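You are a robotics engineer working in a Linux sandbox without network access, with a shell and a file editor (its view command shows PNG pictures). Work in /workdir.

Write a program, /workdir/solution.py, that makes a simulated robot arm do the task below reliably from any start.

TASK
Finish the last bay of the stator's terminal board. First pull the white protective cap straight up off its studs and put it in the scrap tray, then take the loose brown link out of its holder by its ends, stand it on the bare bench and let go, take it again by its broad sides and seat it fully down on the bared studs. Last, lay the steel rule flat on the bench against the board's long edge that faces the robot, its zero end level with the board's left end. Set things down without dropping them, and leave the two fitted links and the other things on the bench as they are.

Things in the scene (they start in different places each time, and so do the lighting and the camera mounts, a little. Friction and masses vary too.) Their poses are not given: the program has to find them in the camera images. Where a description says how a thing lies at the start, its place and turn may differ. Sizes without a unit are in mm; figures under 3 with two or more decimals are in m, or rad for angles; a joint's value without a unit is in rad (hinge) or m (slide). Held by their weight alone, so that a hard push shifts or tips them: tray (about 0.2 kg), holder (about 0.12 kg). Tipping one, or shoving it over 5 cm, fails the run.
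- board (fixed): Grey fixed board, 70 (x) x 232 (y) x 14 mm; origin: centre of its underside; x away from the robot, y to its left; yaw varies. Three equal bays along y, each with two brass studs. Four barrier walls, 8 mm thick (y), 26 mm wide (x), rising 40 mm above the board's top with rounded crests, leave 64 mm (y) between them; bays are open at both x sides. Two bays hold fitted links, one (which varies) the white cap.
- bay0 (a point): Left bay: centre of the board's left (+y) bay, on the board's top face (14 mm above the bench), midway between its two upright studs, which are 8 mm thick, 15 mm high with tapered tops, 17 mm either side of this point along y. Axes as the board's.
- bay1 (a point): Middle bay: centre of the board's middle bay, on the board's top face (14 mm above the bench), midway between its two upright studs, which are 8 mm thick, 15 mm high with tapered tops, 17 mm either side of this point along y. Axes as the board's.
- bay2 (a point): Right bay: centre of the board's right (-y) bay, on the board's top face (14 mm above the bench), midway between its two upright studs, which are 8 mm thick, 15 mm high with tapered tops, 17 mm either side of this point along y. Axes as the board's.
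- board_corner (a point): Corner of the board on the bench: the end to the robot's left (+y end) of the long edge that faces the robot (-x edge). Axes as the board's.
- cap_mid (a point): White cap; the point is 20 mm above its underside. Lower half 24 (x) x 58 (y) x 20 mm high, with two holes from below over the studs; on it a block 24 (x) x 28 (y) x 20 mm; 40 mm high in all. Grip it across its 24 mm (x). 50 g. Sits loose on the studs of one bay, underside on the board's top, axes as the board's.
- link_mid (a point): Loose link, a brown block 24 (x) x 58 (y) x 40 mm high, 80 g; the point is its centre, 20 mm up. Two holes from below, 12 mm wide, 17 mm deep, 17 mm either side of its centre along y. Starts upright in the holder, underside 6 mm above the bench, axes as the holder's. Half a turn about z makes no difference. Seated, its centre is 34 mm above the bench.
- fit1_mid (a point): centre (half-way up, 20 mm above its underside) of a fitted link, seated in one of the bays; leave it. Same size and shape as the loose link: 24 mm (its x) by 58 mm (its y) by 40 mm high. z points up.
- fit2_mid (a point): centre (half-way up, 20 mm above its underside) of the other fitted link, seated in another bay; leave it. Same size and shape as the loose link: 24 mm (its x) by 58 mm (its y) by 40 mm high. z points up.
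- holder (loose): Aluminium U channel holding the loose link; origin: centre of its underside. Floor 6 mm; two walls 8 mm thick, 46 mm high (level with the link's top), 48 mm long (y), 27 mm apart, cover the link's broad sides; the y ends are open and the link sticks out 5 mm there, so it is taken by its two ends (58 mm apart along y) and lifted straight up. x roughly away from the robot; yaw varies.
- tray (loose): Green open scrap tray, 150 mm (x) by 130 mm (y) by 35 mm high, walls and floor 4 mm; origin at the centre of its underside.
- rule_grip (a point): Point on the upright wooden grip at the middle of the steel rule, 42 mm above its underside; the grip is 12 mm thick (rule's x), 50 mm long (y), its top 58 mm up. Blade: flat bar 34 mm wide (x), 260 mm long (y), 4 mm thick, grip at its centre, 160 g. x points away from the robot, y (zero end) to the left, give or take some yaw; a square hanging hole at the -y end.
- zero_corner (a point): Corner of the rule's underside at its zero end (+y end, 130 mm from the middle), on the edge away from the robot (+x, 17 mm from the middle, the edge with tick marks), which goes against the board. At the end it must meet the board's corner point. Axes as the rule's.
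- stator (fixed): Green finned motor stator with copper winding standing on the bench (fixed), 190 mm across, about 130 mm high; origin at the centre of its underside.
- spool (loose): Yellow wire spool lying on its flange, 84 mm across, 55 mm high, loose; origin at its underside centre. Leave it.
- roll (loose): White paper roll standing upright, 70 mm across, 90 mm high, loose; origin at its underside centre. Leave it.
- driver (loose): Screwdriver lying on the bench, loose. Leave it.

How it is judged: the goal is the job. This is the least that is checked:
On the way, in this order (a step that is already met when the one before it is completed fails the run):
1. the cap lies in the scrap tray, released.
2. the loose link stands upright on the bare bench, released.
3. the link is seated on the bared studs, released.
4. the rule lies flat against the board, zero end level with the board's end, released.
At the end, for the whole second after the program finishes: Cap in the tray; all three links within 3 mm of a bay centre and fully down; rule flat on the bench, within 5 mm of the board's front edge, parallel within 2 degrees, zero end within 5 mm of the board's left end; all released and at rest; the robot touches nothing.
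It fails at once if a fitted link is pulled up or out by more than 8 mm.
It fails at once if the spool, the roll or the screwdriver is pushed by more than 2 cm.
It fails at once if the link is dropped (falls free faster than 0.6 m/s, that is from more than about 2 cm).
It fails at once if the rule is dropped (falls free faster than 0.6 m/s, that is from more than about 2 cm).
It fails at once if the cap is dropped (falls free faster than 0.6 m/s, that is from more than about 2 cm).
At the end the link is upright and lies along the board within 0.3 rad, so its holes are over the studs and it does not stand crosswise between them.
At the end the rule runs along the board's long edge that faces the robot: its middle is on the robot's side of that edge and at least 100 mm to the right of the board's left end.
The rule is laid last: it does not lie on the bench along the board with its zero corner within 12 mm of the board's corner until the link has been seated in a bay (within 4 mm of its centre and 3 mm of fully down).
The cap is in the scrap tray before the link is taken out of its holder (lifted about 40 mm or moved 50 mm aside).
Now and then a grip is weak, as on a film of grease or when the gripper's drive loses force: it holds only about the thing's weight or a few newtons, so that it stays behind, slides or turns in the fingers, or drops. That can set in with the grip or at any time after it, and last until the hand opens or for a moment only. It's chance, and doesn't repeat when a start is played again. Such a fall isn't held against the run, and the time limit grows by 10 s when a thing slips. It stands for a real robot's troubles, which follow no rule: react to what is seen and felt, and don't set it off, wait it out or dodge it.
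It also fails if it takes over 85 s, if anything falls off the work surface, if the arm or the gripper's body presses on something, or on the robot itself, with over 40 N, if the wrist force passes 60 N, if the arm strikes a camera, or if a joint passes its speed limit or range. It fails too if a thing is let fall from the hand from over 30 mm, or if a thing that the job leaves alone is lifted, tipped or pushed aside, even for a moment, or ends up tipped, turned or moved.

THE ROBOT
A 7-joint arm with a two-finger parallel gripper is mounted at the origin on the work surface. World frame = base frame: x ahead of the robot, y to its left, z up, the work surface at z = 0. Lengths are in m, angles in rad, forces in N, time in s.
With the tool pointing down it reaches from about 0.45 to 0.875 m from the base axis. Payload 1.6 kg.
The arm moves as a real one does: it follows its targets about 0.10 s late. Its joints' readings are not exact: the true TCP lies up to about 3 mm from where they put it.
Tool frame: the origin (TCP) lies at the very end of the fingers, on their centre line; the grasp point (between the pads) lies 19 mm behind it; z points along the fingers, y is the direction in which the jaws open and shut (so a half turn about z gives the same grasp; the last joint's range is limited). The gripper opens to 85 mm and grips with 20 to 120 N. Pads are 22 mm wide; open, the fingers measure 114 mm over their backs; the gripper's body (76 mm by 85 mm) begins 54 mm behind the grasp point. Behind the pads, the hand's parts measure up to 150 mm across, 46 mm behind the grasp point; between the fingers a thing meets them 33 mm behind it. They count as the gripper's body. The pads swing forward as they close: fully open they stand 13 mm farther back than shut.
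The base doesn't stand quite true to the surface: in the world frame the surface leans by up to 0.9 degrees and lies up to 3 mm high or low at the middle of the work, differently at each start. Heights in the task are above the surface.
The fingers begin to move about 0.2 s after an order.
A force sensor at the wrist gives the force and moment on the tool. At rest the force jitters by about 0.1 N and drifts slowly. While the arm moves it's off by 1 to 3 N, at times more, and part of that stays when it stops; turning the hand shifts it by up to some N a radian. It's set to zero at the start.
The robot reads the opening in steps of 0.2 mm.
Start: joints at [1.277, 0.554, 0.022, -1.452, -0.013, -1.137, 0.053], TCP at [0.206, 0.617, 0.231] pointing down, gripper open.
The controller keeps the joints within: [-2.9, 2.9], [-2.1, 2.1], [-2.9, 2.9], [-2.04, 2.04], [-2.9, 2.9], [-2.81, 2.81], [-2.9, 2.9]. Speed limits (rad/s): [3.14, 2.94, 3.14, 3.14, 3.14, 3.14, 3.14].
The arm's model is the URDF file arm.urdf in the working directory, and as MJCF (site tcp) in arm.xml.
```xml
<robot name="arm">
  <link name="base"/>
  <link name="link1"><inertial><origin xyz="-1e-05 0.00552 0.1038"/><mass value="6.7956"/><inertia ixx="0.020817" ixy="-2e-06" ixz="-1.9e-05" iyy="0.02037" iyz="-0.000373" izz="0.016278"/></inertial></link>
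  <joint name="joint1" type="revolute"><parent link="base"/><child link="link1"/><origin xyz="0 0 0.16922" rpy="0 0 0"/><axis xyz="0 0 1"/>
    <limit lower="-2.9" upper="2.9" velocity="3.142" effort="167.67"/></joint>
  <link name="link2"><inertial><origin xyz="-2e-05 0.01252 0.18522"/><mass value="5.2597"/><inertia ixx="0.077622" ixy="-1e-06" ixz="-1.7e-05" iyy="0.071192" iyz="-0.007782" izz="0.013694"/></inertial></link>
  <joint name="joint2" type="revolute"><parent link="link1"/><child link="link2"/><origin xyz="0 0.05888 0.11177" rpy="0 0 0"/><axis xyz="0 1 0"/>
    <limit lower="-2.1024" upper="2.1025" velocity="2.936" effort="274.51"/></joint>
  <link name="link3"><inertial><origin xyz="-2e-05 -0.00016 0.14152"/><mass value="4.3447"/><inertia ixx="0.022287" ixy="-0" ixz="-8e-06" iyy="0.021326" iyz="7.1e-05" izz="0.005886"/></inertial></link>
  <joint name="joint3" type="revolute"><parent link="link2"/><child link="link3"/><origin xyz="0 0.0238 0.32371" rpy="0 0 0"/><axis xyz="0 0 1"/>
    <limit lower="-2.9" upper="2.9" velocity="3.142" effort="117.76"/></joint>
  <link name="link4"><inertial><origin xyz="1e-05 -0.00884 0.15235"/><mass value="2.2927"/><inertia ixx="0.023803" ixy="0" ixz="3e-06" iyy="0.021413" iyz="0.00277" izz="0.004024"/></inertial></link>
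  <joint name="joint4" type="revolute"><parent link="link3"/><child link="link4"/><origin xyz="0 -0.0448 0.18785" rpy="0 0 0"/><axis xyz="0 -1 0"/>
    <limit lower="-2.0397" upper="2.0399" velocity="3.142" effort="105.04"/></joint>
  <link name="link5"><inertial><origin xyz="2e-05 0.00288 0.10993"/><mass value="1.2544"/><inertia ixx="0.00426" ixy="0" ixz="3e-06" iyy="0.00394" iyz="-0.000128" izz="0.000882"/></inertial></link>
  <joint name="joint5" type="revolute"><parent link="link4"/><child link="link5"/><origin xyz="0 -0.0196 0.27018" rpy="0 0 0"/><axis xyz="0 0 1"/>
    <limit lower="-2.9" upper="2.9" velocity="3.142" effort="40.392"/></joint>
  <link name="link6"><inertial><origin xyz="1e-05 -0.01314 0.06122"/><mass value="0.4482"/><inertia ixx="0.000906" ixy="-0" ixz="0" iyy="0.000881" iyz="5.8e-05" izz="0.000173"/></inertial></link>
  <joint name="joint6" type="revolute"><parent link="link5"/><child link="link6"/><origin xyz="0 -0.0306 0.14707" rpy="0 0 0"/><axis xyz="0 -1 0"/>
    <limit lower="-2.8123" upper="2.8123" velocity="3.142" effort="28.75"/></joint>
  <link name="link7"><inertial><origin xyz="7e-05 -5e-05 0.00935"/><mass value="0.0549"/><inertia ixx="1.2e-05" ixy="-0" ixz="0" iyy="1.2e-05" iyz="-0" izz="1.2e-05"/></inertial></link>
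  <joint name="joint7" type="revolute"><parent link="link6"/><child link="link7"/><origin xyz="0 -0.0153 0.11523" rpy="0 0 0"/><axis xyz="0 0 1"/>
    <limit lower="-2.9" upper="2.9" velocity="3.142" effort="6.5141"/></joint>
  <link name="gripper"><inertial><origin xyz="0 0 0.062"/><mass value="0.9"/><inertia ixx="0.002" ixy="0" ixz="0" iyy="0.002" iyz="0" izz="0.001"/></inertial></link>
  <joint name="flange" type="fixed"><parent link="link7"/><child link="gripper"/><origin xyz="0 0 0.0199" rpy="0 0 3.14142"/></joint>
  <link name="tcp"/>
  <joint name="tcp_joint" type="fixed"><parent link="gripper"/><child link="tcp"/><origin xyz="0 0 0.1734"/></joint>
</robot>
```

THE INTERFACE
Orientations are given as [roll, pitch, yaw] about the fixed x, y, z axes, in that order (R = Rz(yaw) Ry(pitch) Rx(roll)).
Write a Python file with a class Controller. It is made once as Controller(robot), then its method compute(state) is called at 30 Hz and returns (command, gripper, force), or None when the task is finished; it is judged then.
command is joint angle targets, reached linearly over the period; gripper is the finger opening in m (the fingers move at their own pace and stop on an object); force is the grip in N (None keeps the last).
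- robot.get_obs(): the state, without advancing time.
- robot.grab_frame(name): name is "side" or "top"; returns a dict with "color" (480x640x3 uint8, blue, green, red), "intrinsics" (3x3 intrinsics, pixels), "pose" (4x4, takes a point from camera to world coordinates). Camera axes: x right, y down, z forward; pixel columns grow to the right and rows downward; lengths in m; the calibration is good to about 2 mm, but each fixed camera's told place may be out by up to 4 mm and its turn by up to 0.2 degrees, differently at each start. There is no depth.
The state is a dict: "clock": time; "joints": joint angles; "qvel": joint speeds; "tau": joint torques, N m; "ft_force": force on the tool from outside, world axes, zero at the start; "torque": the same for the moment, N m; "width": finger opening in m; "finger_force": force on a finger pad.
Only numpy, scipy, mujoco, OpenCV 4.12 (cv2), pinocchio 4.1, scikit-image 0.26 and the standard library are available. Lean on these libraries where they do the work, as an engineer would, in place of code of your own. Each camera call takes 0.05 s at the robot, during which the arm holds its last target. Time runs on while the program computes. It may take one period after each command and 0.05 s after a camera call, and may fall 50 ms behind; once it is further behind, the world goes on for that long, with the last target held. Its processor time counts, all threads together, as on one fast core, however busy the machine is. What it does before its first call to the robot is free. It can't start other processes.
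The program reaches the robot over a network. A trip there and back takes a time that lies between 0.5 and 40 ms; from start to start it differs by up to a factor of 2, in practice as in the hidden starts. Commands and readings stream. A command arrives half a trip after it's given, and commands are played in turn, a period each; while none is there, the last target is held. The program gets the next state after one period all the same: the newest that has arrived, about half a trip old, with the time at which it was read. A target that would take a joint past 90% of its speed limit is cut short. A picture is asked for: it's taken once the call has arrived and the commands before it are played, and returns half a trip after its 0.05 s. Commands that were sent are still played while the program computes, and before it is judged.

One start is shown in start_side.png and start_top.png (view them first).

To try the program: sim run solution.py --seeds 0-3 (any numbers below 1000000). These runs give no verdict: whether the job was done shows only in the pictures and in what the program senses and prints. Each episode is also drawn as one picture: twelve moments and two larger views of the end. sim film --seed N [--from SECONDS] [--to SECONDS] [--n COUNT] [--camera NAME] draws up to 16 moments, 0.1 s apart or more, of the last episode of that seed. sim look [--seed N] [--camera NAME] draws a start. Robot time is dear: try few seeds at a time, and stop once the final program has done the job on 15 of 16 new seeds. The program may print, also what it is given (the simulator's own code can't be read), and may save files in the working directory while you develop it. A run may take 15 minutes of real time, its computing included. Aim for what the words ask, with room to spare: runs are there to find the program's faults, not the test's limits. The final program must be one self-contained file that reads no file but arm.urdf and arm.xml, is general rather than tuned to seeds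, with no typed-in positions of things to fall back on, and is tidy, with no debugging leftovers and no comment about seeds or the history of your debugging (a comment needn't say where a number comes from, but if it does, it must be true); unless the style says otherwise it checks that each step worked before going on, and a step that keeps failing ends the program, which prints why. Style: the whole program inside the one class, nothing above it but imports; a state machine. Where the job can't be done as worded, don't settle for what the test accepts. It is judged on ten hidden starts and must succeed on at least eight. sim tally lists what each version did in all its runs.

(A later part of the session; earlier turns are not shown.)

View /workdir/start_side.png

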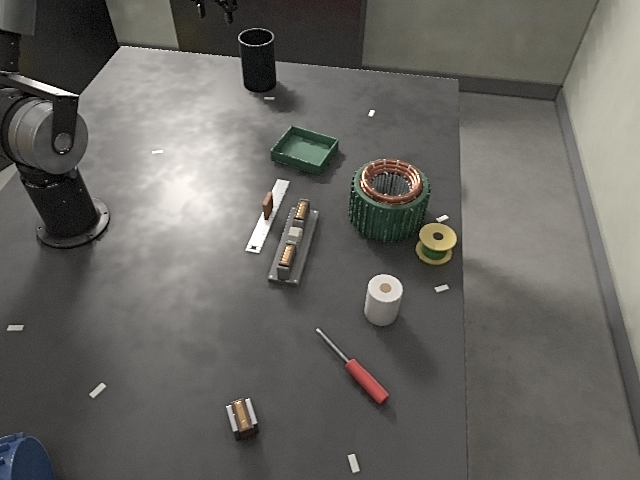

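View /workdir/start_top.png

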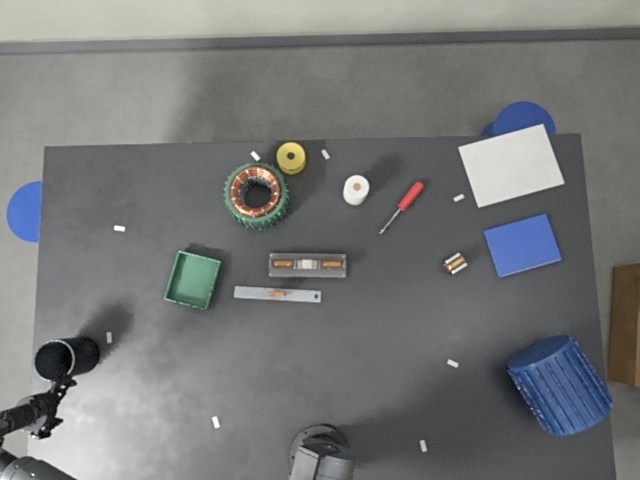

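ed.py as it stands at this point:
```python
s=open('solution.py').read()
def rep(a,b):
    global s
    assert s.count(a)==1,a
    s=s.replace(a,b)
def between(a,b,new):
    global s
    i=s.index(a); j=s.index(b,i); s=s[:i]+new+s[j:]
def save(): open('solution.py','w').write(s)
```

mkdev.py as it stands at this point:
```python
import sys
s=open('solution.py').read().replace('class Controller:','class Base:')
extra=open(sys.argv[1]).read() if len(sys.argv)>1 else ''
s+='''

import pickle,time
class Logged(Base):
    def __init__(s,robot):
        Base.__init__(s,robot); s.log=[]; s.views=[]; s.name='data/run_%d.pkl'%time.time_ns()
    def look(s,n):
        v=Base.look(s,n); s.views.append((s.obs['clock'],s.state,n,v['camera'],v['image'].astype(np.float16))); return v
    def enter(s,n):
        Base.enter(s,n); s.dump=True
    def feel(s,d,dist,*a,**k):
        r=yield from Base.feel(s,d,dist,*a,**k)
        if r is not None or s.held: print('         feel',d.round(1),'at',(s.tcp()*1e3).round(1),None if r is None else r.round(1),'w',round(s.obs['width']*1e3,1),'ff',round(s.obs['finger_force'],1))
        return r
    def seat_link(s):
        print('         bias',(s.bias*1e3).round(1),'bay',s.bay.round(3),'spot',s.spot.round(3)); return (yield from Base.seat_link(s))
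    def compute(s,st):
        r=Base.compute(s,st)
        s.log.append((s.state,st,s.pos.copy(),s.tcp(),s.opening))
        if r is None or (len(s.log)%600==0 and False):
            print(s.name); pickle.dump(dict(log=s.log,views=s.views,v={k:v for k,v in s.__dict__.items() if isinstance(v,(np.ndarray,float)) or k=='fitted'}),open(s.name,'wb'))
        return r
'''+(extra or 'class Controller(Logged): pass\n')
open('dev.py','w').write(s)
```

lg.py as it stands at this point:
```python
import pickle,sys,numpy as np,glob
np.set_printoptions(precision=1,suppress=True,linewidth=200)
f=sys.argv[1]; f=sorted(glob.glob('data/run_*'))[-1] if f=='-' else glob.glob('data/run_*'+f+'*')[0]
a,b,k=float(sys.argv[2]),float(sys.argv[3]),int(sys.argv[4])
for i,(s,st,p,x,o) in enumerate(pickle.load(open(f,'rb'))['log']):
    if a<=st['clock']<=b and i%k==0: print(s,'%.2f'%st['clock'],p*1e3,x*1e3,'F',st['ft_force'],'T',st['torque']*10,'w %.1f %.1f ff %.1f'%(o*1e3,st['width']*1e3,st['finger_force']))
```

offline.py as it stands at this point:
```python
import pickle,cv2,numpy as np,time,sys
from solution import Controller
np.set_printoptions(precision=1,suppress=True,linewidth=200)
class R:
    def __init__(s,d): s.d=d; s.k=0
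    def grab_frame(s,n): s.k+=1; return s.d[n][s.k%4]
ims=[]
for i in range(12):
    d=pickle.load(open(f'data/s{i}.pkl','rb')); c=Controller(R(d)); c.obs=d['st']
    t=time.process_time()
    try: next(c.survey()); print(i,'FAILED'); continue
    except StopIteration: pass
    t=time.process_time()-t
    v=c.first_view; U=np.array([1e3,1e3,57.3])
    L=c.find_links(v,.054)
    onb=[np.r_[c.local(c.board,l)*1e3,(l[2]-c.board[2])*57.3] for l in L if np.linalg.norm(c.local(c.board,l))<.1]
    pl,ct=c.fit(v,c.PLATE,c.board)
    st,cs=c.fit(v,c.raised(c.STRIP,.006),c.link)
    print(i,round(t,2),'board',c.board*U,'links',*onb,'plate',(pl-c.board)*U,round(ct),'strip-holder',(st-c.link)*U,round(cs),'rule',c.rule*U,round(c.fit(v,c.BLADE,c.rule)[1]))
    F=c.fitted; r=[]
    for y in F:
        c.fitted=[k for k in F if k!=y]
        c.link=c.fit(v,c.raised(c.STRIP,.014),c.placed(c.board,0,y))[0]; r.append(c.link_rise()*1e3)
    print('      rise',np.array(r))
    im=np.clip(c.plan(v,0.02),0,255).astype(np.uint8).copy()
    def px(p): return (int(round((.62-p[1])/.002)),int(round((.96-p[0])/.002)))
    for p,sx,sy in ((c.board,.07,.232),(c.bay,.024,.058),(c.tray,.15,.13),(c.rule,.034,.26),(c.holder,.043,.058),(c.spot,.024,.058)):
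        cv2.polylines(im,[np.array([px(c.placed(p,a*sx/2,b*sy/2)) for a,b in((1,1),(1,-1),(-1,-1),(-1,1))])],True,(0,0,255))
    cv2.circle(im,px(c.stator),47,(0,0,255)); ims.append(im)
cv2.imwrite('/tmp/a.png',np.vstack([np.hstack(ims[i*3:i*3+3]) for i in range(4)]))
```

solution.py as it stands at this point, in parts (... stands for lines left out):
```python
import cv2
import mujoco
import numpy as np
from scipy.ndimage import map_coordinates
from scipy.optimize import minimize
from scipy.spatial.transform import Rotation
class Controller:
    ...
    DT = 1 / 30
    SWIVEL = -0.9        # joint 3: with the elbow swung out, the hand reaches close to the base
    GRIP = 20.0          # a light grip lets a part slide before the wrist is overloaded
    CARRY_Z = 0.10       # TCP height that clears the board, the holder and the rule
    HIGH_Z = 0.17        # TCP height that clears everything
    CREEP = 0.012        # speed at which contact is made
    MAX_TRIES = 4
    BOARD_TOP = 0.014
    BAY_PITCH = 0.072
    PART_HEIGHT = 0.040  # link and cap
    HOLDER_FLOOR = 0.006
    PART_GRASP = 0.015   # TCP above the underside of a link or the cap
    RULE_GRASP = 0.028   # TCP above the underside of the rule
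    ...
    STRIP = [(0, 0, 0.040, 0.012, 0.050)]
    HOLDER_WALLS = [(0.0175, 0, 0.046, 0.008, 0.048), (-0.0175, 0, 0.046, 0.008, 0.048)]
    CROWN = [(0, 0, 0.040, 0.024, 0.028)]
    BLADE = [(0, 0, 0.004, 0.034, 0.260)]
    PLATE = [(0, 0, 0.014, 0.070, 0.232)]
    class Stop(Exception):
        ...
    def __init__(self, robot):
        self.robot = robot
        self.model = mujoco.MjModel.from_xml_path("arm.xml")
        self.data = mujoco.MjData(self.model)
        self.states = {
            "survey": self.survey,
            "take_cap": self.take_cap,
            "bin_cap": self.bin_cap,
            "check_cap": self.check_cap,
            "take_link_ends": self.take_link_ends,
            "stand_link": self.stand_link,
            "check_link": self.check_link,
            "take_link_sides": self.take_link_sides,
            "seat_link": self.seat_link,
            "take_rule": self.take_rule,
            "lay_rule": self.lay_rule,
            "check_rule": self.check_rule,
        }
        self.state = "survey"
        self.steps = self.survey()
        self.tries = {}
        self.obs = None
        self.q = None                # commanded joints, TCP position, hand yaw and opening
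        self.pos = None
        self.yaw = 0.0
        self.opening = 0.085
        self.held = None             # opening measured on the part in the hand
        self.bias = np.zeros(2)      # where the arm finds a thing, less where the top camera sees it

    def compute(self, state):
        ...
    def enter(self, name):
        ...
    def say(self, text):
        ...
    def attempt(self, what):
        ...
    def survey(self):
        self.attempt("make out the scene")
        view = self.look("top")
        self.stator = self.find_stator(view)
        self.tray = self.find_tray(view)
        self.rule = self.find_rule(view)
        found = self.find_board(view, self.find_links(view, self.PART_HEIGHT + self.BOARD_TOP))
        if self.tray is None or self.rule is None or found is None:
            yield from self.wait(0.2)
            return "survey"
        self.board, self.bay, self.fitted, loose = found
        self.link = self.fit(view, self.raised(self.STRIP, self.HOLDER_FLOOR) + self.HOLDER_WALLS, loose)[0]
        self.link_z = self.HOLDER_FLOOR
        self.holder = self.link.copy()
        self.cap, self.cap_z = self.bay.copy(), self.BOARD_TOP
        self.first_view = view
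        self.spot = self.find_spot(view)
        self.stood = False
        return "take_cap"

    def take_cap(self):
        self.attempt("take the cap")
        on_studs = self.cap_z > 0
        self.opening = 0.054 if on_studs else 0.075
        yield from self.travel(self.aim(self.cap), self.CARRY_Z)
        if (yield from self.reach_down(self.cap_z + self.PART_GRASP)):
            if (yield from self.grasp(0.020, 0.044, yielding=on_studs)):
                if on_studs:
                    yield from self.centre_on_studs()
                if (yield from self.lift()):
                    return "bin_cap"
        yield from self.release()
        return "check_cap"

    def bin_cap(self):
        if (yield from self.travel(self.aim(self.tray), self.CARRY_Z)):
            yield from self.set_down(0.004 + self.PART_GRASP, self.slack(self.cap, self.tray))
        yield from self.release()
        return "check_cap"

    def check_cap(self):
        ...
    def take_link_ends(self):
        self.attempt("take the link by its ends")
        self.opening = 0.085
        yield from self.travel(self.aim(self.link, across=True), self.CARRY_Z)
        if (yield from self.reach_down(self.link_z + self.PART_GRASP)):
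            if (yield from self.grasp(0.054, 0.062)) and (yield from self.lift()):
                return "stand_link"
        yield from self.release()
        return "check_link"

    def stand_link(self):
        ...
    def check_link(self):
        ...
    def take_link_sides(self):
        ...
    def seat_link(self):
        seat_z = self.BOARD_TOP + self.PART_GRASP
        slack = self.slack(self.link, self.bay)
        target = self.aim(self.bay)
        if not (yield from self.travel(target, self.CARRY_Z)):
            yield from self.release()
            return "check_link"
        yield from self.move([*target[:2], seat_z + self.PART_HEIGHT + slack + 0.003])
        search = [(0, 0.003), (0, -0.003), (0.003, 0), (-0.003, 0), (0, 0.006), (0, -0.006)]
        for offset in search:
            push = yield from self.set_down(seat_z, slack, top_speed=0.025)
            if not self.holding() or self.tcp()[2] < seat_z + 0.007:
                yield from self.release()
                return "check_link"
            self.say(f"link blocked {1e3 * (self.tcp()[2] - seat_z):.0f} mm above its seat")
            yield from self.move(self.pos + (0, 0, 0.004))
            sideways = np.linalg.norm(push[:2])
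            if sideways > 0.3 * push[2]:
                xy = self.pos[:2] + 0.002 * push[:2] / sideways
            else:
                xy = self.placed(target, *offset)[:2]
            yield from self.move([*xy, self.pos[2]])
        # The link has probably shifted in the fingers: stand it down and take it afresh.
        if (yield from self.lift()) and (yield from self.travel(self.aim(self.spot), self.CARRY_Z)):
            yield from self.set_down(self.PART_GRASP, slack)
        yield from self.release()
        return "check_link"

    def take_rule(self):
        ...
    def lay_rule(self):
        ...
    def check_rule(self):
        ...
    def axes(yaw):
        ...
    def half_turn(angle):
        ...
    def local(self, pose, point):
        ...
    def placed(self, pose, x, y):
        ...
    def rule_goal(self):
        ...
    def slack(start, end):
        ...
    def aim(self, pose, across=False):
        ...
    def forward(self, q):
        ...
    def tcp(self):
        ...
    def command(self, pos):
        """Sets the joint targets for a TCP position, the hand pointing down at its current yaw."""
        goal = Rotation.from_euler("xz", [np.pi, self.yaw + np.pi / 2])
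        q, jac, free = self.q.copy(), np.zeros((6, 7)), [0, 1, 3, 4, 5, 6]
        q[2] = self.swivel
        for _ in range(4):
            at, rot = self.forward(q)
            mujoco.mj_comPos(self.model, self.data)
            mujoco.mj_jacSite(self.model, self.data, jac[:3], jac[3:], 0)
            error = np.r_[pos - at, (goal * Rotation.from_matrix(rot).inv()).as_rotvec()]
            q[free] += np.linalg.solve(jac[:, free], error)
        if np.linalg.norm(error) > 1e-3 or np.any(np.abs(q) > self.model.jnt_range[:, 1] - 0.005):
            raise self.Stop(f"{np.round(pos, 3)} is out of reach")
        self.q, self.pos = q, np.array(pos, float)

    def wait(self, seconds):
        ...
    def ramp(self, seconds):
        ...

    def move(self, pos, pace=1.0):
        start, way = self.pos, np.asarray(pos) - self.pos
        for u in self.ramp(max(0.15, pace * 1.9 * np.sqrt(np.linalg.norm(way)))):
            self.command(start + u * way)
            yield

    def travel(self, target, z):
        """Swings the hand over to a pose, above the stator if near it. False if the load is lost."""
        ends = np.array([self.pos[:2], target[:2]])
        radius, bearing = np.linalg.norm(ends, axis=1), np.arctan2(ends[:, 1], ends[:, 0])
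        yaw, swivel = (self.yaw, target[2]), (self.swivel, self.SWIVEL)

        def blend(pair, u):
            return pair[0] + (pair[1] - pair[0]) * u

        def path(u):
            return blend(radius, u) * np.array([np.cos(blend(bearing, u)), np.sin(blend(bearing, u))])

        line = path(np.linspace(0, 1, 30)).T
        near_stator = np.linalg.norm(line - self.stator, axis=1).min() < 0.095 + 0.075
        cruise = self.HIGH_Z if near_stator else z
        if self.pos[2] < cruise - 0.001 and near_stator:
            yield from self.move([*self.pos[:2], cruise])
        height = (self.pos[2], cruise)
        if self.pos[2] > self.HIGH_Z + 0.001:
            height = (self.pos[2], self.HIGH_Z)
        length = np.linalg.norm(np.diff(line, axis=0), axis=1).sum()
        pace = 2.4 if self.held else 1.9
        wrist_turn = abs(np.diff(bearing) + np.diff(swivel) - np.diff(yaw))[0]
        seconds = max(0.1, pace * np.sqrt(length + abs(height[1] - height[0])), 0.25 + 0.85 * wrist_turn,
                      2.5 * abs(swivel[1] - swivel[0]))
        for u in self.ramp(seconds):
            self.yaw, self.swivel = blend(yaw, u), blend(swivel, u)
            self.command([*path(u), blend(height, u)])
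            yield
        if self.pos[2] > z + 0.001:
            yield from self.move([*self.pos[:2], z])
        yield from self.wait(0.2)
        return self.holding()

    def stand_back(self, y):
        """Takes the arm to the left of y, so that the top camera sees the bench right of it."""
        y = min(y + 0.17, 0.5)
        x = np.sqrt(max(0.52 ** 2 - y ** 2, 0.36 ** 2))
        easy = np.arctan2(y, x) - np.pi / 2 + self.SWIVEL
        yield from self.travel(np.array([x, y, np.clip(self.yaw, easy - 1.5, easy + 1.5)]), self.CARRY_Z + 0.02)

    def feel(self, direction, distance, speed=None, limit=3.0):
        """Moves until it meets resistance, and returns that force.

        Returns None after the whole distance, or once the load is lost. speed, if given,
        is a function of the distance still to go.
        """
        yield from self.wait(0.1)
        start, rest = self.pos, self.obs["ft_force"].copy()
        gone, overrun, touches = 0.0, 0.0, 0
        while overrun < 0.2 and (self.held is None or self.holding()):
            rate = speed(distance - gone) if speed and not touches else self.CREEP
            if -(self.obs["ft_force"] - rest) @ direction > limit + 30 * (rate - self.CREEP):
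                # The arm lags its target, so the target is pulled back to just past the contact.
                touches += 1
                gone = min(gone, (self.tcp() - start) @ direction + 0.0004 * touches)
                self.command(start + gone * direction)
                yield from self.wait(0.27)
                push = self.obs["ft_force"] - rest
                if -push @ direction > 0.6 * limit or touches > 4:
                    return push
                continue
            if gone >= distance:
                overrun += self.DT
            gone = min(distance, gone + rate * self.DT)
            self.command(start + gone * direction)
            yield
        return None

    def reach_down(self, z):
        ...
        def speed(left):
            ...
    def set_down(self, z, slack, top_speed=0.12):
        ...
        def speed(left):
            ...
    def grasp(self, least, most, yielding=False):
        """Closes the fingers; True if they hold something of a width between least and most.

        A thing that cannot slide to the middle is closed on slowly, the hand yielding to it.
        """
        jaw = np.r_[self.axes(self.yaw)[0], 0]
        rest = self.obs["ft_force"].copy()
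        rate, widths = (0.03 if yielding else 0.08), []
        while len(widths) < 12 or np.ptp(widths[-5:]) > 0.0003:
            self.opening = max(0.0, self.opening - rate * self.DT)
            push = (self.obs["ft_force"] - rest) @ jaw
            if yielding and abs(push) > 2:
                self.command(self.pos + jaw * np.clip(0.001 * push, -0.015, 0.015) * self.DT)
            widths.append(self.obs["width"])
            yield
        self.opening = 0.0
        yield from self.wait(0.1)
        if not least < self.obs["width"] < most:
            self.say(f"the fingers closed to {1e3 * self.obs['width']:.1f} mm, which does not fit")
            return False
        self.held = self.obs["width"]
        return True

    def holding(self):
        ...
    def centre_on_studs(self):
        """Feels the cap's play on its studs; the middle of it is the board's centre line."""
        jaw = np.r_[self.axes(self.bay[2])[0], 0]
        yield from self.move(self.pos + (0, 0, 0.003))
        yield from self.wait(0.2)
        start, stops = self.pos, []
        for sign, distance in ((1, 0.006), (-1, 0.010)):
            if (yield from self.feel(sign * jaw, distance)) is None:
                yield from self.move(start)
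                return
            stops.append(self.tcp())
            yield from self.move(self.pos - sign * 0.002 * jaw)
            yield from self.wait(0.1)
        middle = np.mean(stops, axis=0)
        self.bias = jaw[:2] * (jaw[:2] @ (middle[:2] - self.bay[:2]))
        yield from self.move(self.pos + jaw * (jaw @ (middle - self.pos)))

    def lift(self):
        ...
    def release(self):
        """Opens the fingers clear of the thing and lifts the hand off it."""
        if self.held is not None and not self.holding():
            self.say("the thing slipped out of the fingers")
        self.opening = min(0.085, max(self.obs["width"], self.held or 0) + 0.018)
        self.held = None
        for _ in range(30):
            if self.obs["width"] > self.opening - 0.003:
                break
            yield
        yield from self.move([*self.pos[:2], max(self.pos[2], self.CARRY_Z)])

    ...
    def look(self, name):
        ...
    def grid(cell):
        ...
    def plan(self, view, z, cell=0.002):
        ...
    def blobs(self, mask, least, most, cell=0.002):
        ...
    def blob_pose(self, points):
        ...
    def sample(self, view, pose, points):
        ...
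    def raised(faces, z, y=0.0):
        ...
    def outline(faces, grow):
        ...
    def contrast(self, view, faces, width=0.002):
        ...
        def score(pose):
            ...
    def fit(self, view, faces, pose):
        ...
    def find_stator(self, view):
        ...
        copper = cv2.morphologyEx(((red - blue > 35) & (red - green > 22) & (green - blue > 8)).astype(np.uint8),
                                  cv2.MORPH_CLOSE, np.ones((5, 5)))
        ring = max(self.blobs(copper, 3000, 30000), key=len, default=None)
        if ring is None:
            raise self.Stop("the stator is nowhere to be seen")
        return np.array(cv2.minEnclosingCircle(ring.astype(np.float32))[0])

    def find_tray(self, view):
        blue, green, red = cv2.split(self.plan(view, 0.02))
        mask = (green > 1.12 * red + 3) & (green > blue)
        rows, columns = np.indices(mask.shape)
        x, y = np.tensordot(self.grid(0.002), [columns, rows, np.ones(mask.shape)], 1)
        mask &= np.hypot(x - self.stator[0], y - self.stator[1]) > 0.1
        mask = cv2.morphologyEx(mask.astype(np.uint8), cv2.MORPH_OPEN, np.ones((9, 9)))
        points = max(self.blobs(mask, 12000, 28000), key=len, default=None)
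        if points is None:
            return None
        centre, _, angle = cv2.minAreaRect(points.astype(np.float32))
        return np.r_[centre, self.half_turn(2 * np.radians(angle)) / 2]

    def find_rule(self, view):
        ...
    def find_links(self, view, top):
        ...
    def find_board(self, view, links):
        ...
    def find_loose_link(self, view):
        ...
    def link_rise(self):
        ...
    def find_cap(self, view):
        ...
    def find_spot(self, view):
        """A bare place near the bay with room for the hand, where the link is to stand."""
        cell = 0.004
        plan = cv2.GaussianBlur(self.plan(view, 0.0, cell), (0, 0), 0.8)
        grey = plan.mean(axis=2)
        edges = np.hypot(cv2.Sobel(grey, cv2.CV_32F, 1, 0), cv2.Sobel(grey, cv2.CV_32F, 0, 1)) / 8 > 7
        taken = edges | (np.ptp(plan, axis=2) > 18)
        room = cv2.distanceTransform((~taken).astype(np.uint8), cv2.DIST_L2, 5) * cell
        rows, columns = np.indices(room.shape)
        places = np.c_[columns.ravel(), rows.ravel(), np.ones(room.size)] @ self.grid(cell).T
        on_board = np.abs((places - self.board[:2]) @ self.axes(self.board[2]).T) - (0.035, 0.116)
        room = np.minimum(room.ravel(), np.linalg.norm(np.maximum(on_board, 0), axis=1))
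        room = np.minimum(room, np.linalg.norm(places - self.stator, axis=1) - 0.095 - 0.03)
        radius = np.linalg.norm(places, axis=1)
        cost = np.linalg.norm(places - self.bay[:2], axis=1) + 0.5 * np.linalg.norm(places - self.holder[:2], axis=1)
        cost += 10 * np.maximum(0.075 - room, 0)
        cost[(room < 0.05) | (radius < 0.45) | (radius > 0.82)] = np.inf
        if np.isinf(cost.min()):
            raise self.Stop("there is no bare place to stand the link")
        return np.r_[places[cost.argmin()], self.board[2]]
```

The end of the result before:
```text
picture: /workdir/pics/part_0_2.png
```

```bash
cd /workdir; python - <<'E'
from ed import *
rep("def feel(self, direction, distance, speed=None, limit=3.0):","def feel(self, direction, distance, speed=None, limit=3.0, rest=None):")
rep("""        is a function of the distance still to go.
""","""        is a function of the distance still to go; rest is the force reading without contact.
""")
rep("""        start, rest = self.pos, self.obs["ft_force"].copy()
""","""        start = self.pos
        rest = self.obs["ft_force"].copy() if rest is None else rest
""")
rep("self.feel(sign * jaw, distance)","self.feel(sign * jaw, distance, rest=self.unloaded)")
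rep("""        rest = self.obs["ft_force"].copy()
        rate, widths""","""        self.unloaded = self.obs["ft_force"].copy()
        rate, widths""")
rep("""push = (self.obs["ft_force"] - rest) @ jaw""","""push = (self.obs["ft_force"] - self.unloaded) @ jaw""")
rep("""                gone = min(gone, (self.tcp() - start) @ direction + 0.0004 * touches)
""","""                gone = (self.tcp() - start) @ direction + 0.0004 * touches
""")
rep("""        self.tray = self.find_tray(view)
        self.rule""","""        self.tall = [(self.stator, 0.095)] + [(roll, 0.035) for roll in self.find_rolls(view)]
        self.tray = self.find_tray(view)
        self.rule""")
between("    def travel(","    def stand_back",'''    def route(self, target):
        """An arc from the hand to a place, bent round the tall things. Also tells if it clears them."""
        u = np.linspace(0, 1, 101)
        radius = np.linspace(np.linalg.norm(self.pos[:2]), np.linalg.norm(target[:2]), len(u))
        bearing = np.linspace(np.arctan2(self.pos[1], self.pos[0]), np.arctan2(target[1], target[0]), len(u))
        rays = np.c_[np.cos(bearing), np.sin(bearing)]
        for bend in np.arange(0, 0.17, 0.02):
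            line = rays * np.maximum(radius - bend * np.sin(np.pi * u), min(radius.min(), 0.44))[:, None]
            gaps = [np.linalg.norm(line - centre, axis=1) - size for centre, size in self.tall]
            if all(gap.min() > min(0.065, gap[0] - 0.003, gap[-1] - 0.003) for gap in gaps):
                return line, True
        return rays * radius[:, None], False

    def travel(self, target, z=CARRY_Z, tilt=0.0):
        """Takes the hand over to a pose at height z. False if there is no load on arrival."""
        line, clear = self.route(target)
        if not clear and self.pos[2] < self.HIGH_Z:
            yield from self.move([*self.pos[:2], self.HIGH_Z])
        start = np.array([self.pos[2], self.yaw, self.tilt, self.swivel])
        change = np.array([z if clear else self.HIGH_Z, target[2], tilt, self.SWIVEL]) - start
        length = np.linalg.norm(np.diff(line, axis=0), axis=1).sum() + abs(change[0])
        swing = np.arctan2(line[-1, 1], line[-1, 0]) - np.arctan2(line[0, 1], line[0, 0])
        seconds = max((2.4 if self.held else 1.9) * np.sqrt(length), 0.25 + 0.85 * abs(swing + change[3] - change[1]),
                      1.6 * abs(change[2]), 2.5 * abs(change[3]))
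        knots = np.linspace(0, 1, len(line))
        for u in self.ramp(seconds):
            self.yaw, self.tilt, self.swivel = start[1:] + u * change[1:]
            self.command([*(np.interp(u, knots, axis) for axis in line.T), start[0] + u ** 3 * change[0]])
            yield
        if not clear:
            yield from self.move([*self.pos[:2], z])
        yield from self.wait(0.2)
        return self.holding()

''')
s=__import__('ed').s.replace("), self.CARRY_Z)","))").replace("travel(target, self.CARRY_Z)","travel(target)")
import ed; ed.s=s
rep("max(self.pos[2], self.CARRY_Z)])","max(self.pos[2], self.CARRY_Z)])")
rep("        self.yaw = 0.0\n","        self.yaw = 0.0\n        self.tilt = 0.0\n")
rep("""Rotation.from_euler("xz", [np.pi, self.yaw + np.pi / 2])""","""Rotation.from_euler("yxz", [self.tilt, np.pi, self.yaw + np.pi / 2])""")
rep("    def find_tray(",'''    def find_rolls(self, view):
        """Centres of white discs of the size of the paper roll's top."""
        white = (self.plan(view, 0.09).min(axis=2) > 160).astype(np.uint8)
        white = cv2.morphologyEx(white, cv2.MORPH_CLOSE, np.ones((15, 15)))
        white = cv2.morphologyEx(white, cv2.MORPH_OPEN, cv2.getStructuringElement(cv2.MORPH_ELLIPSE, (27, 27)))
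        return [points.mean(axis=0) for points in self.blobs(white, 2500, 7000)]

    def find_tray(''')
rep("""        room = np.minimum(room, np.linalg.norm(places - self.stator, axis=1) - 0.095 - 0.03)
""","""        for centre, size in self.tall:
            room = np.minimum(room, np.linalg.norm(places - centre, axis=1) - size - 0.03)
""")
save()
o=open('offline.py').read()
o=o.replace("cv2.circle(im,px(c.stator),47,(0,0,255));","[cv2.circle(im,px(p),int(r/.002),(0,0,255)) for p,r in c.tall];")
open('offline.py','w').write(o)
E
grep -n "CARRY_Z" solution.py; OMP_NUM_THREADS=1 python offline.py | grep -c board
cat > t_drop.py <<'E'
class Controller(Logged):
    def compute(s,st):
        r=Logged.compute(s,st)
        if s.state=='stand_link':
            s.k=getattr(s,'k',0)+1
            if 20<=s.k<29: return r[0],.07,r[2]
        return r
E
python mkdev.py t_drop.py; sim run dev.py --seeds 2
```

View /tmp/a.png

```text
19:    CARRY_Z = 0.10       # TCP height that clears the board, the holder and the rule
371:    def travel(self, target, z=CARRY_Z, tilt=0.0):
397:        yield from self.travel(np.array([x, y, np.clip(self.yaw, easy - 1.5, easy + 1.5)]), self.CARRY_Z + 0.02)
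497:        yield from self.move([*self.pos[:2], self.CARRY_Z], pace=1.6)
511:        yield from self.move([*self.pos[:2], max(self.pos[2], self.CARRY_Z)])
12
seed 2: ran (25.02 s, 0.05 s of it while the program computed)
  peaks (forces smoothed over 0.04 s; joint_speed as a share of its limit): {'wrist_N': 14.05, 'joint_speed': 0.58}
  printed:
      0.0 s  take_cap
             feel [ 1.  -0.1  0. ] at [701.7  12.1  31.6] [-4.5  0.9 -1.5] w 23.6 ff 19.8
             feel [-1.   0.1 -0. ] at [697.5  13.2  33. ] [ 3.6 -2.5 -1.2] w 23.6 ff 20.1
      8.7 s  bin_cap
             feel [ 0.  0. -1.] at [486.7 325.5  23.3] [-0.6  0.7  7.2] w 23.5 ff 28.7
     13.4 s  check_cap
     16.0 s  take_link_ends
     19.8 s  stand_link
     21.6 s  the thing slipped out of the fingers
     22.5 s  check_link
    Stopped in check_link: no upright link to be seen
    data/run_1799222946027932058.pkl
seed 2 drawn, picture: /workdir/pics/film_21_2.png
1 run
```

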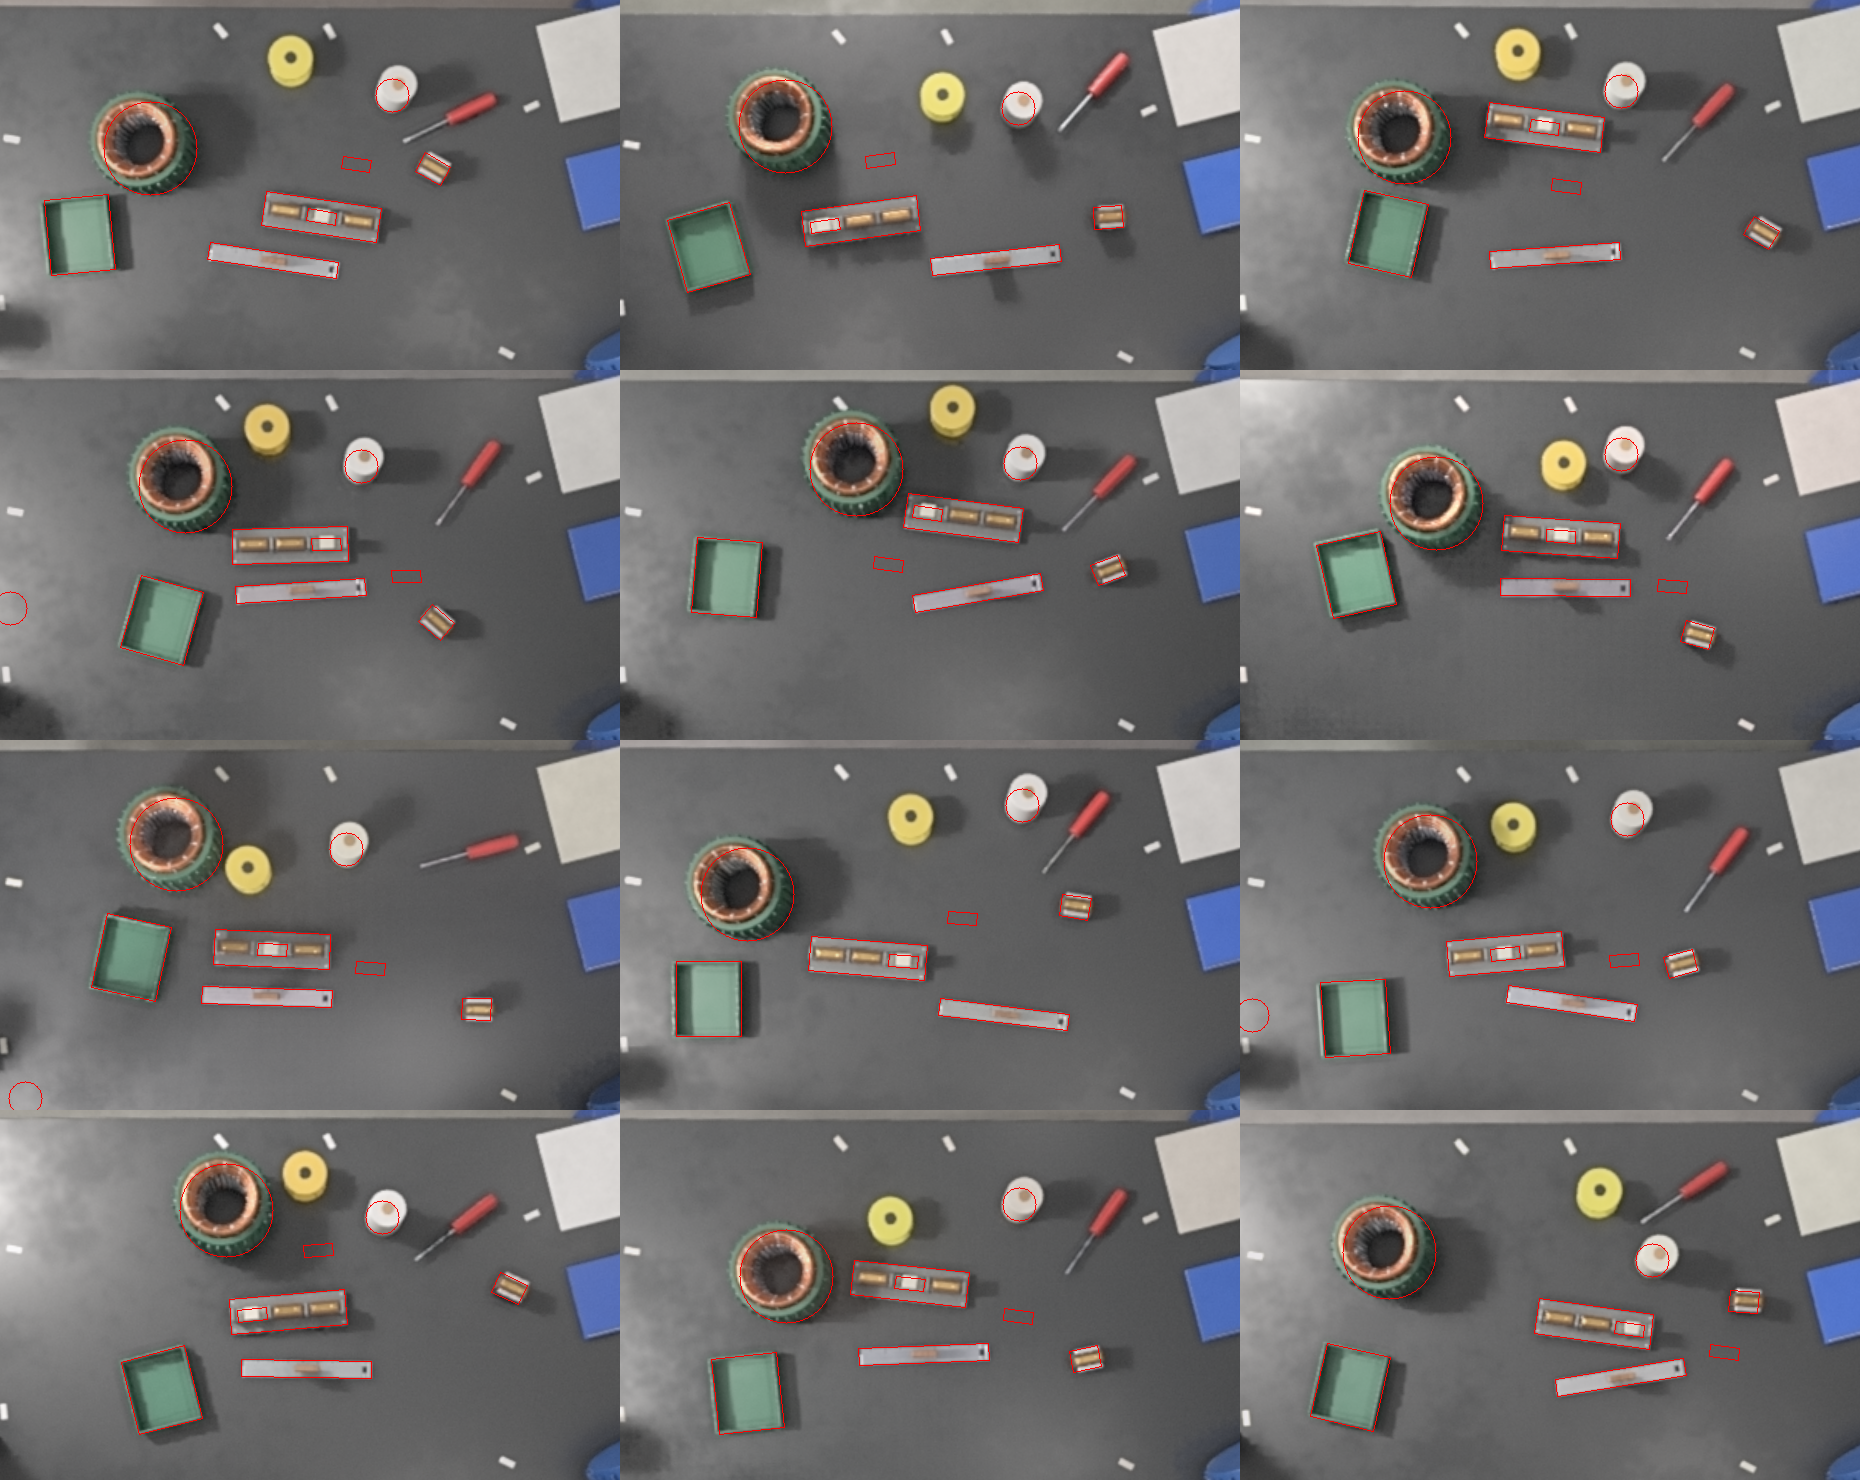

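```bash
cd /workdir; cat > vw.py <<'E'
import pickle,sys,numpy as np,glob,cv2
f=sys.argv[1]; f=sorted(glob.glob('data/run_*'))[-1] if f=='-' else glob.glob('data/run_*'+f+'*')[0]
V=pickle.load(open(f,'rb'))['views']; print([(i,round(v[0],1),v[1],v[2]) for i,v in enumerate(V)])
ims=[]
for k in sys.argv[2:]:
    im=np.clip(V[int(k)][4].astype(np.float32),0,255).astype(np.uint8)
    ims.append(cv2.resize(im[150:390,130:490] if V[int(k)][2]=='top' else im[200:440,100:460],None,fx=3,fy=3,interpolation=cv2.INTER_CUBIC))
cv2.imwrite('/tmp/a.png',np.vstack(ims))
E
python vw.py - -1; python lg.py - 9 11.5 2 | cut -c1-40,100-
```

View /tmp/a.png

View /workdir/pics/film_21_2.png

```text
[(0, 0.0, 'survey', 'top'), (1, 16.0, 'check_cap', 'top'), (2, 23.6, 'check_link', 'top')]
bin_cap 9.04 [660.8  58.1 100. ] [686.  .6 ff 20.2
bin_cap 9.11 [642.9  77.4 100. ] [675.6 .6 ff 20.2
bin_cap 9.18 [622.4  98.8 100. ] [661.7 .6 ff 20.2
bin_cap 9.24 [600.8 121.5 100. ] [644.4 .6 ff 20.2
bin_cap 9.31 [579.7 144.9 100. ] [624.6 .6 ff 20.2
bin_cap 9.38 [560.3 168.5 100. ] [603.4 .6 ff 20.2
bin_cap 9.44 [543.6 192.2 100. ] [582.4 ff 20.2
bin_cap 9.51 [530.  215.5 100. ] [562.8 .6 ff 20.2
bin_cap 9.57 [519.1 238.2 100. ] [545.8 .6 ff 20.2
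bin_cap 9.64 [510.5 259.4 100. ] [531.7 .6 ff 20.2
bin_cap 9.71 [503.5 278.5 100. ] [520.3 ff 20.2
bin_cap 9.78 [497.8 294.6 100. ] [511.  .6 ff 20.2
bin_cap 9.84 [493.2 307.3 100. ] [503.8 ff 20.2
bin_cap 9.91 [489.9 316.4 100. ] [497.9 ff 20.2
bin_cap 9.97 [487.7 322.2 100. ] [493.1 .6 ff 20.2
bin_cap 10.04 [486.6 325.  100. ] [489.63.6 ff 20.2
bin_cap 10.11 [486.3 325.8 100. ] [487.33.6 ff 20.2
bin_cap 10.18 [486.3 325.8 100. ] [486.3 ff 20.2
bin_cap 10.24 [486.3 325.8 100. ] [486.1 ff 20.2
bin_cap 10.31 [486.3 325.8 100. ] [486.2 ff 20.2
bin_cap 10.38 [486.3 325.8 100. ] [486.2 ff 20.2
bin_cap 10.44 [486.3 325.8 100. ] [486.23.6 ff 20.2
bin_cap 10.51 [486.3 325.8  97.8] [486.33.6 ff 20.2
bin_cap 10.57 [486.3 325.8  94.9] [486.23.6 ff 20.2
bin_cap 10.64 [486.3 325.8  90.9] [486.23.6 ff 20.2
bin_cap 10.71 [486.3 325.8  85.4] [486.73.6 ff 20.2
bin_cap 10.78 [486.3 325.8  78. ] [486.63.6 ff 20.2
bin_cap 10.84 [486.3 325.8  70. ] [486.33.6 ff 20.2
bin_cap 10.91 [486.3 325.8  62. ] [486.23.6 ff 20.2
bin_cap 10.97 [486.3 325.8  55. ] [486.13.6 ff 20.2
bin_cap 11.04 [486.3 325.8  49.3] [486. 3.6 ff 20.2
bin_cap 11.11 [486.3 325.8  44.7] [485.9 ff 20.2
bin_cap 11.18 [486.3 325.8  41. ] [486. 3.6 ff 20.2
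bin_cap 11.24 [486.3 325.8  37.9] [486. 3.6 ff 20.2
bin_cap 11.31 [486.3 325.8  35.5] [486.23.6 ff 20.2
bin_cap 11.38 [486.3 325.8  33.5] [486.33.6 ff 20.2
bin_cap 11.44 [486.3 325.8  31.9] [486.3 20.2
```

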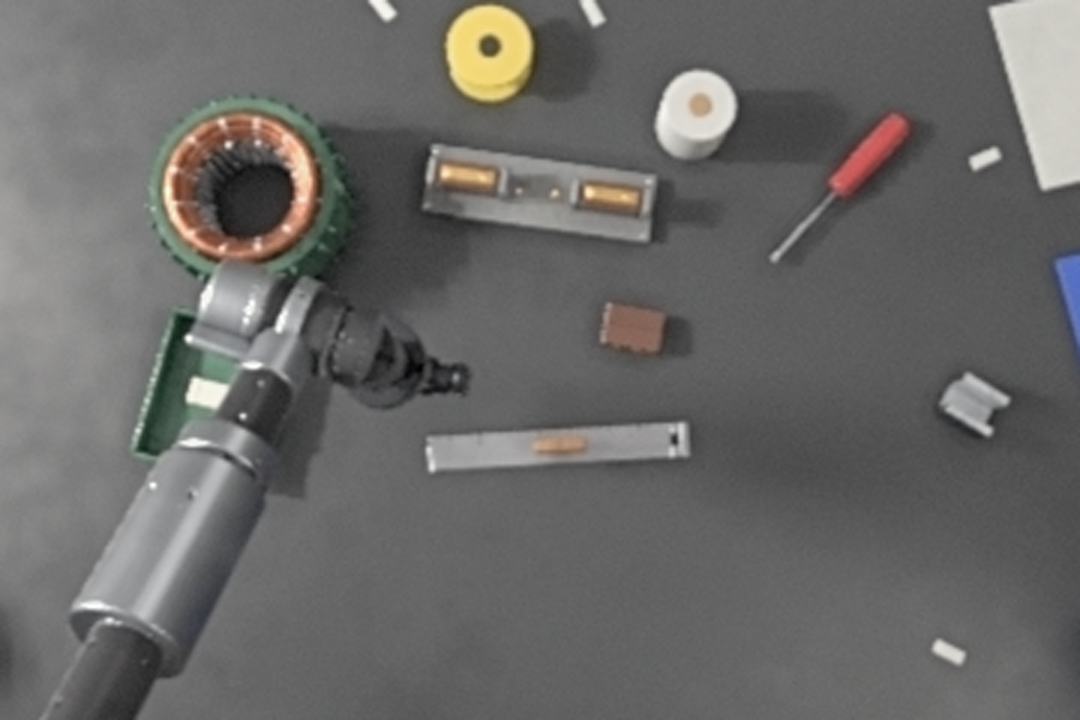

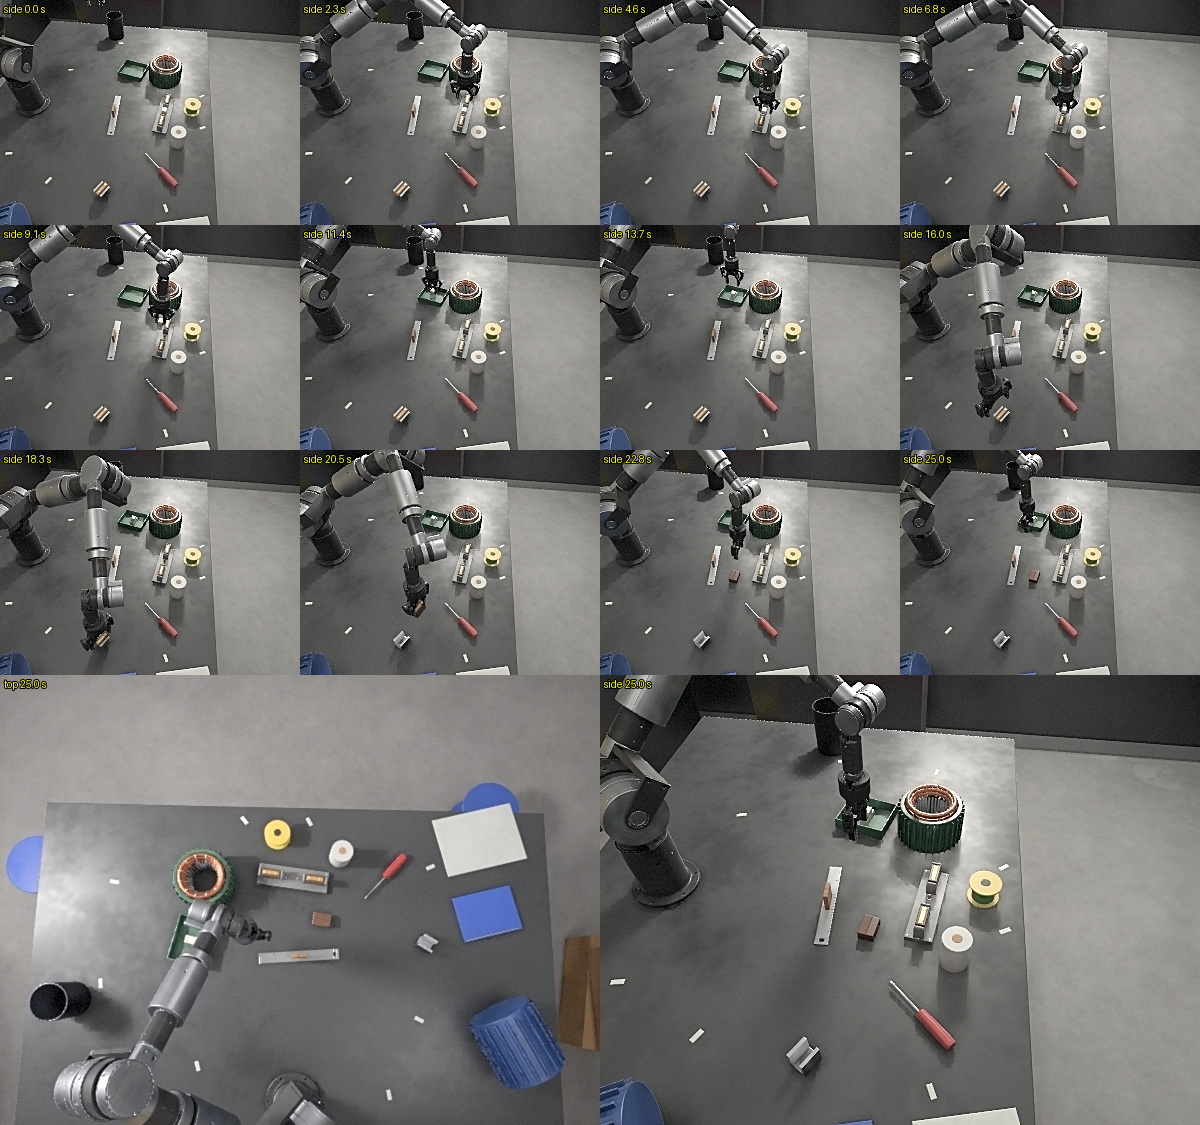

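```bash
cd /workdir; cat > flip.py <<'E'
import numpy as np
from solution import Controller
np.set_printoptions(precision=2,suppress=True,linewidth=200)
c=Controller(None)
for sw in (-.9,-.45,0):
  for (x,y) in ((.45,-.2),(.5,-.25),(.55,0),(.6,-.3),(.65,.1),(.7,-.1),(.78,0)):
    out=[]
    for dy in (0,-.5):
      c.q=np.array([0,.6,0,-1.5,0,-1,0.]); c.pos,R=c.forward(c.q); c.yaw=np.arctan2(R[1,1],R[0,1]); c.tilt=0;c.swivel=0
      p0=c.pos.copy();y0=c.yaw; Q=[]
      try:
        for u in np.linspace(0,1,40): c.swivel=sw*min(1,2*u); c.yaw=y0+u*(-np.pi+dy-y0); c.command(p0+u*(np.array([x,y,.05])-p0))
        for t in np.r_[np.linspace(0,.8,20),np.linspace(.8,-.8,41)]: c.tilt=t; c.command(np.array([x,y,.05])); Q.append(c.q)
        Q=np.array(Q[20:]); out.append('q6 %s maxrate %.1f q7 %s'%(np.array([Q[:,5].min(),Q[:,5].max()]),np.abs(np.diff(Q,axis=0)).max()/.04,np.array([Q[:,6].min(),Q[:,6].max()])))
      except c.Stop as e: out.append('fail at tilt %.2f'%c.tilt)
    print(sw,x,y,out)
c.tilt=.5;c.yaw=0
from scipy.spatial.transform import Rotation
print(Rotation.from_euler("yxz", [c.tilt, np.pi, c.yaw + np.pi / 2]).as_matrix())
E
python flip.py
```

```text
-0.9 0.45 -0.2 ['q6 [-1.78 -0.31] maxrate 2.4 q7 [0.08 1.65]', 'q6 [-1.66 -0.75] maxrate 1.4 q7 [0.26 1.88]']
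-0.9 0.5 -0.25 ['q6 [-1.85 -0.33] maxrate 2.6 q7 [0.2  1.59]', 'q6 [-1.7  -0.81] maxrate 1.2 q7 [0.39 1.84]']
-0.9 0.55 0 ['q6 [-1.71 -0.77] maxrate 1.3 q7 [0.36 1.83]', 'q6 [-1.53 -0.96] maxrate 1.3 q7 [0.51 2.07]']
-0.9 0.6 -0.3 ['q6 [-1.93 -0.47] maxrate 2.1 q7 [0.43 1.52]', 'q6 [-1.73 -0.97] maxrate 1.0 q7 [0.63 1.81]']
-0.9 0.65 0.1 ['q6 [-1.68 -1.02] maxrate 1.0 q7 [0.63 1.88]', 'q6 [-1.59 -1.07] maxrate 1.2 q7 [0.79 2.17]']
-0.9 0.7 -0.1 ['q6 [-1.82 -0.88] maxrate 1.1 q7 [0.66 1.71]', 'q6 [-1.57 -1.16] maxrate 1.0 q7 [0.8 2. ]']
-0.9 0.78 0 ['q6 [-1.76 -1.14] maxrate 1.0 q7 [0.88 1.78]', 'q6 [-1.8  -1.24] maxrate 1.2 q7 [1.   2.13]']
-0.45 0.45 -0.2 ['fail at tilt 0.29', 'q6 [-1.31 -0.6 ] maxrate 1.9 q7 [0.38 2.42]']
-0.45 0.5 -0.25 ['fail at tilt 0.72', 'q6 [-1.37 -0.69] maxrate 1.6 q7 [0.5  2.33]']
-0.45 0.55 0 ['q6 [-1.38 -0.66] maxrate 1.7 q7 [0.47 2.35]', 'q6 [-1.24 -0.71] maxrate 1.8 q7 [0.53 2.41]']
-0.45 0.6 -0.3 ['q6 [-1.74 -0.52] maxrate 2.4 q7 [0.56 2.27]', 'q6 [-1.45 -0.87] maxrate 1.2 q7 [0.7  2.18]']
-0.45 0.65 0.1 ['q6 [-1.37 -0.88] maxrate 1.3 q7 [0.7  2.22]', 'q6 [-1.56 -0.81] maxrate 1.7 q7 [0.76 2.39]']
-0.45 0.7 -0.1 ['q6 [-1.59 -0.84] maxrate 1.3 q7 [0.73 2.11]', 'q6 [-1.41 -0.96] maxrate 1.2 q7 [0.83 2.23]']
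-0.45 0.78 0 ['q6 [-1.56 -1.06] maxrate 1.1 q7 [0.92 2.03]', 'q6 [-1.79 -1.03] maxrate 1.3 q7 [1.01 2.22]']
0 0.45 -0.2 ['fail at tilt 0.04', 'fail at tilt 0.08']
0 0.5 -0.25 ['fail at tilt 0.38', 'q6 [-1.12 -0.65] maxrate 1.9 q7 [0.66 2.64]']
0 0.55 0 ['q6 [-1.14 -0.63] maxrate 1.9 q7 [0.64 2.66]', 'q6 [-1.33 -0.56] maxrate 2.3 q7 [0.6 2.7]']
0 0.6 -0.3 ['q6 [-1.58 -0.65] maxrate 2.1 q7 [0.71 2.52]', 'q6 [-1.22 -0.83] maxrate 1.4 q7 [0.84 2.45]']
0 0.65 0.1 ['q6 [-1.26 -0.8 ] maxrate 1.4 q7 [0.84 2.49]', 'q6 [-1.61 -0.61] maxrate 2.2 q7 [0.81 2.62]']
0 0.7 -0.1 ['q6 [-1.4  -0.85] maxrate 1.4 q7 [0.86 2.38]', 'q6 [-1.49 -0.82] maxrate 1.4 q7 [0.94 2.45]']
0 0.78 0 ['q6 [-1.39 -1.03] maxrate 1.2 q7 [1.03 2.25]', 'q6 [-1.81 -0.85] maxrate 1.4 q7 [1.1  2.36]']
[[ 0.    1.    0.  ]
 [ 0.88 -0.    0.48]
 [ 0.48  0.   -0.88]]
```

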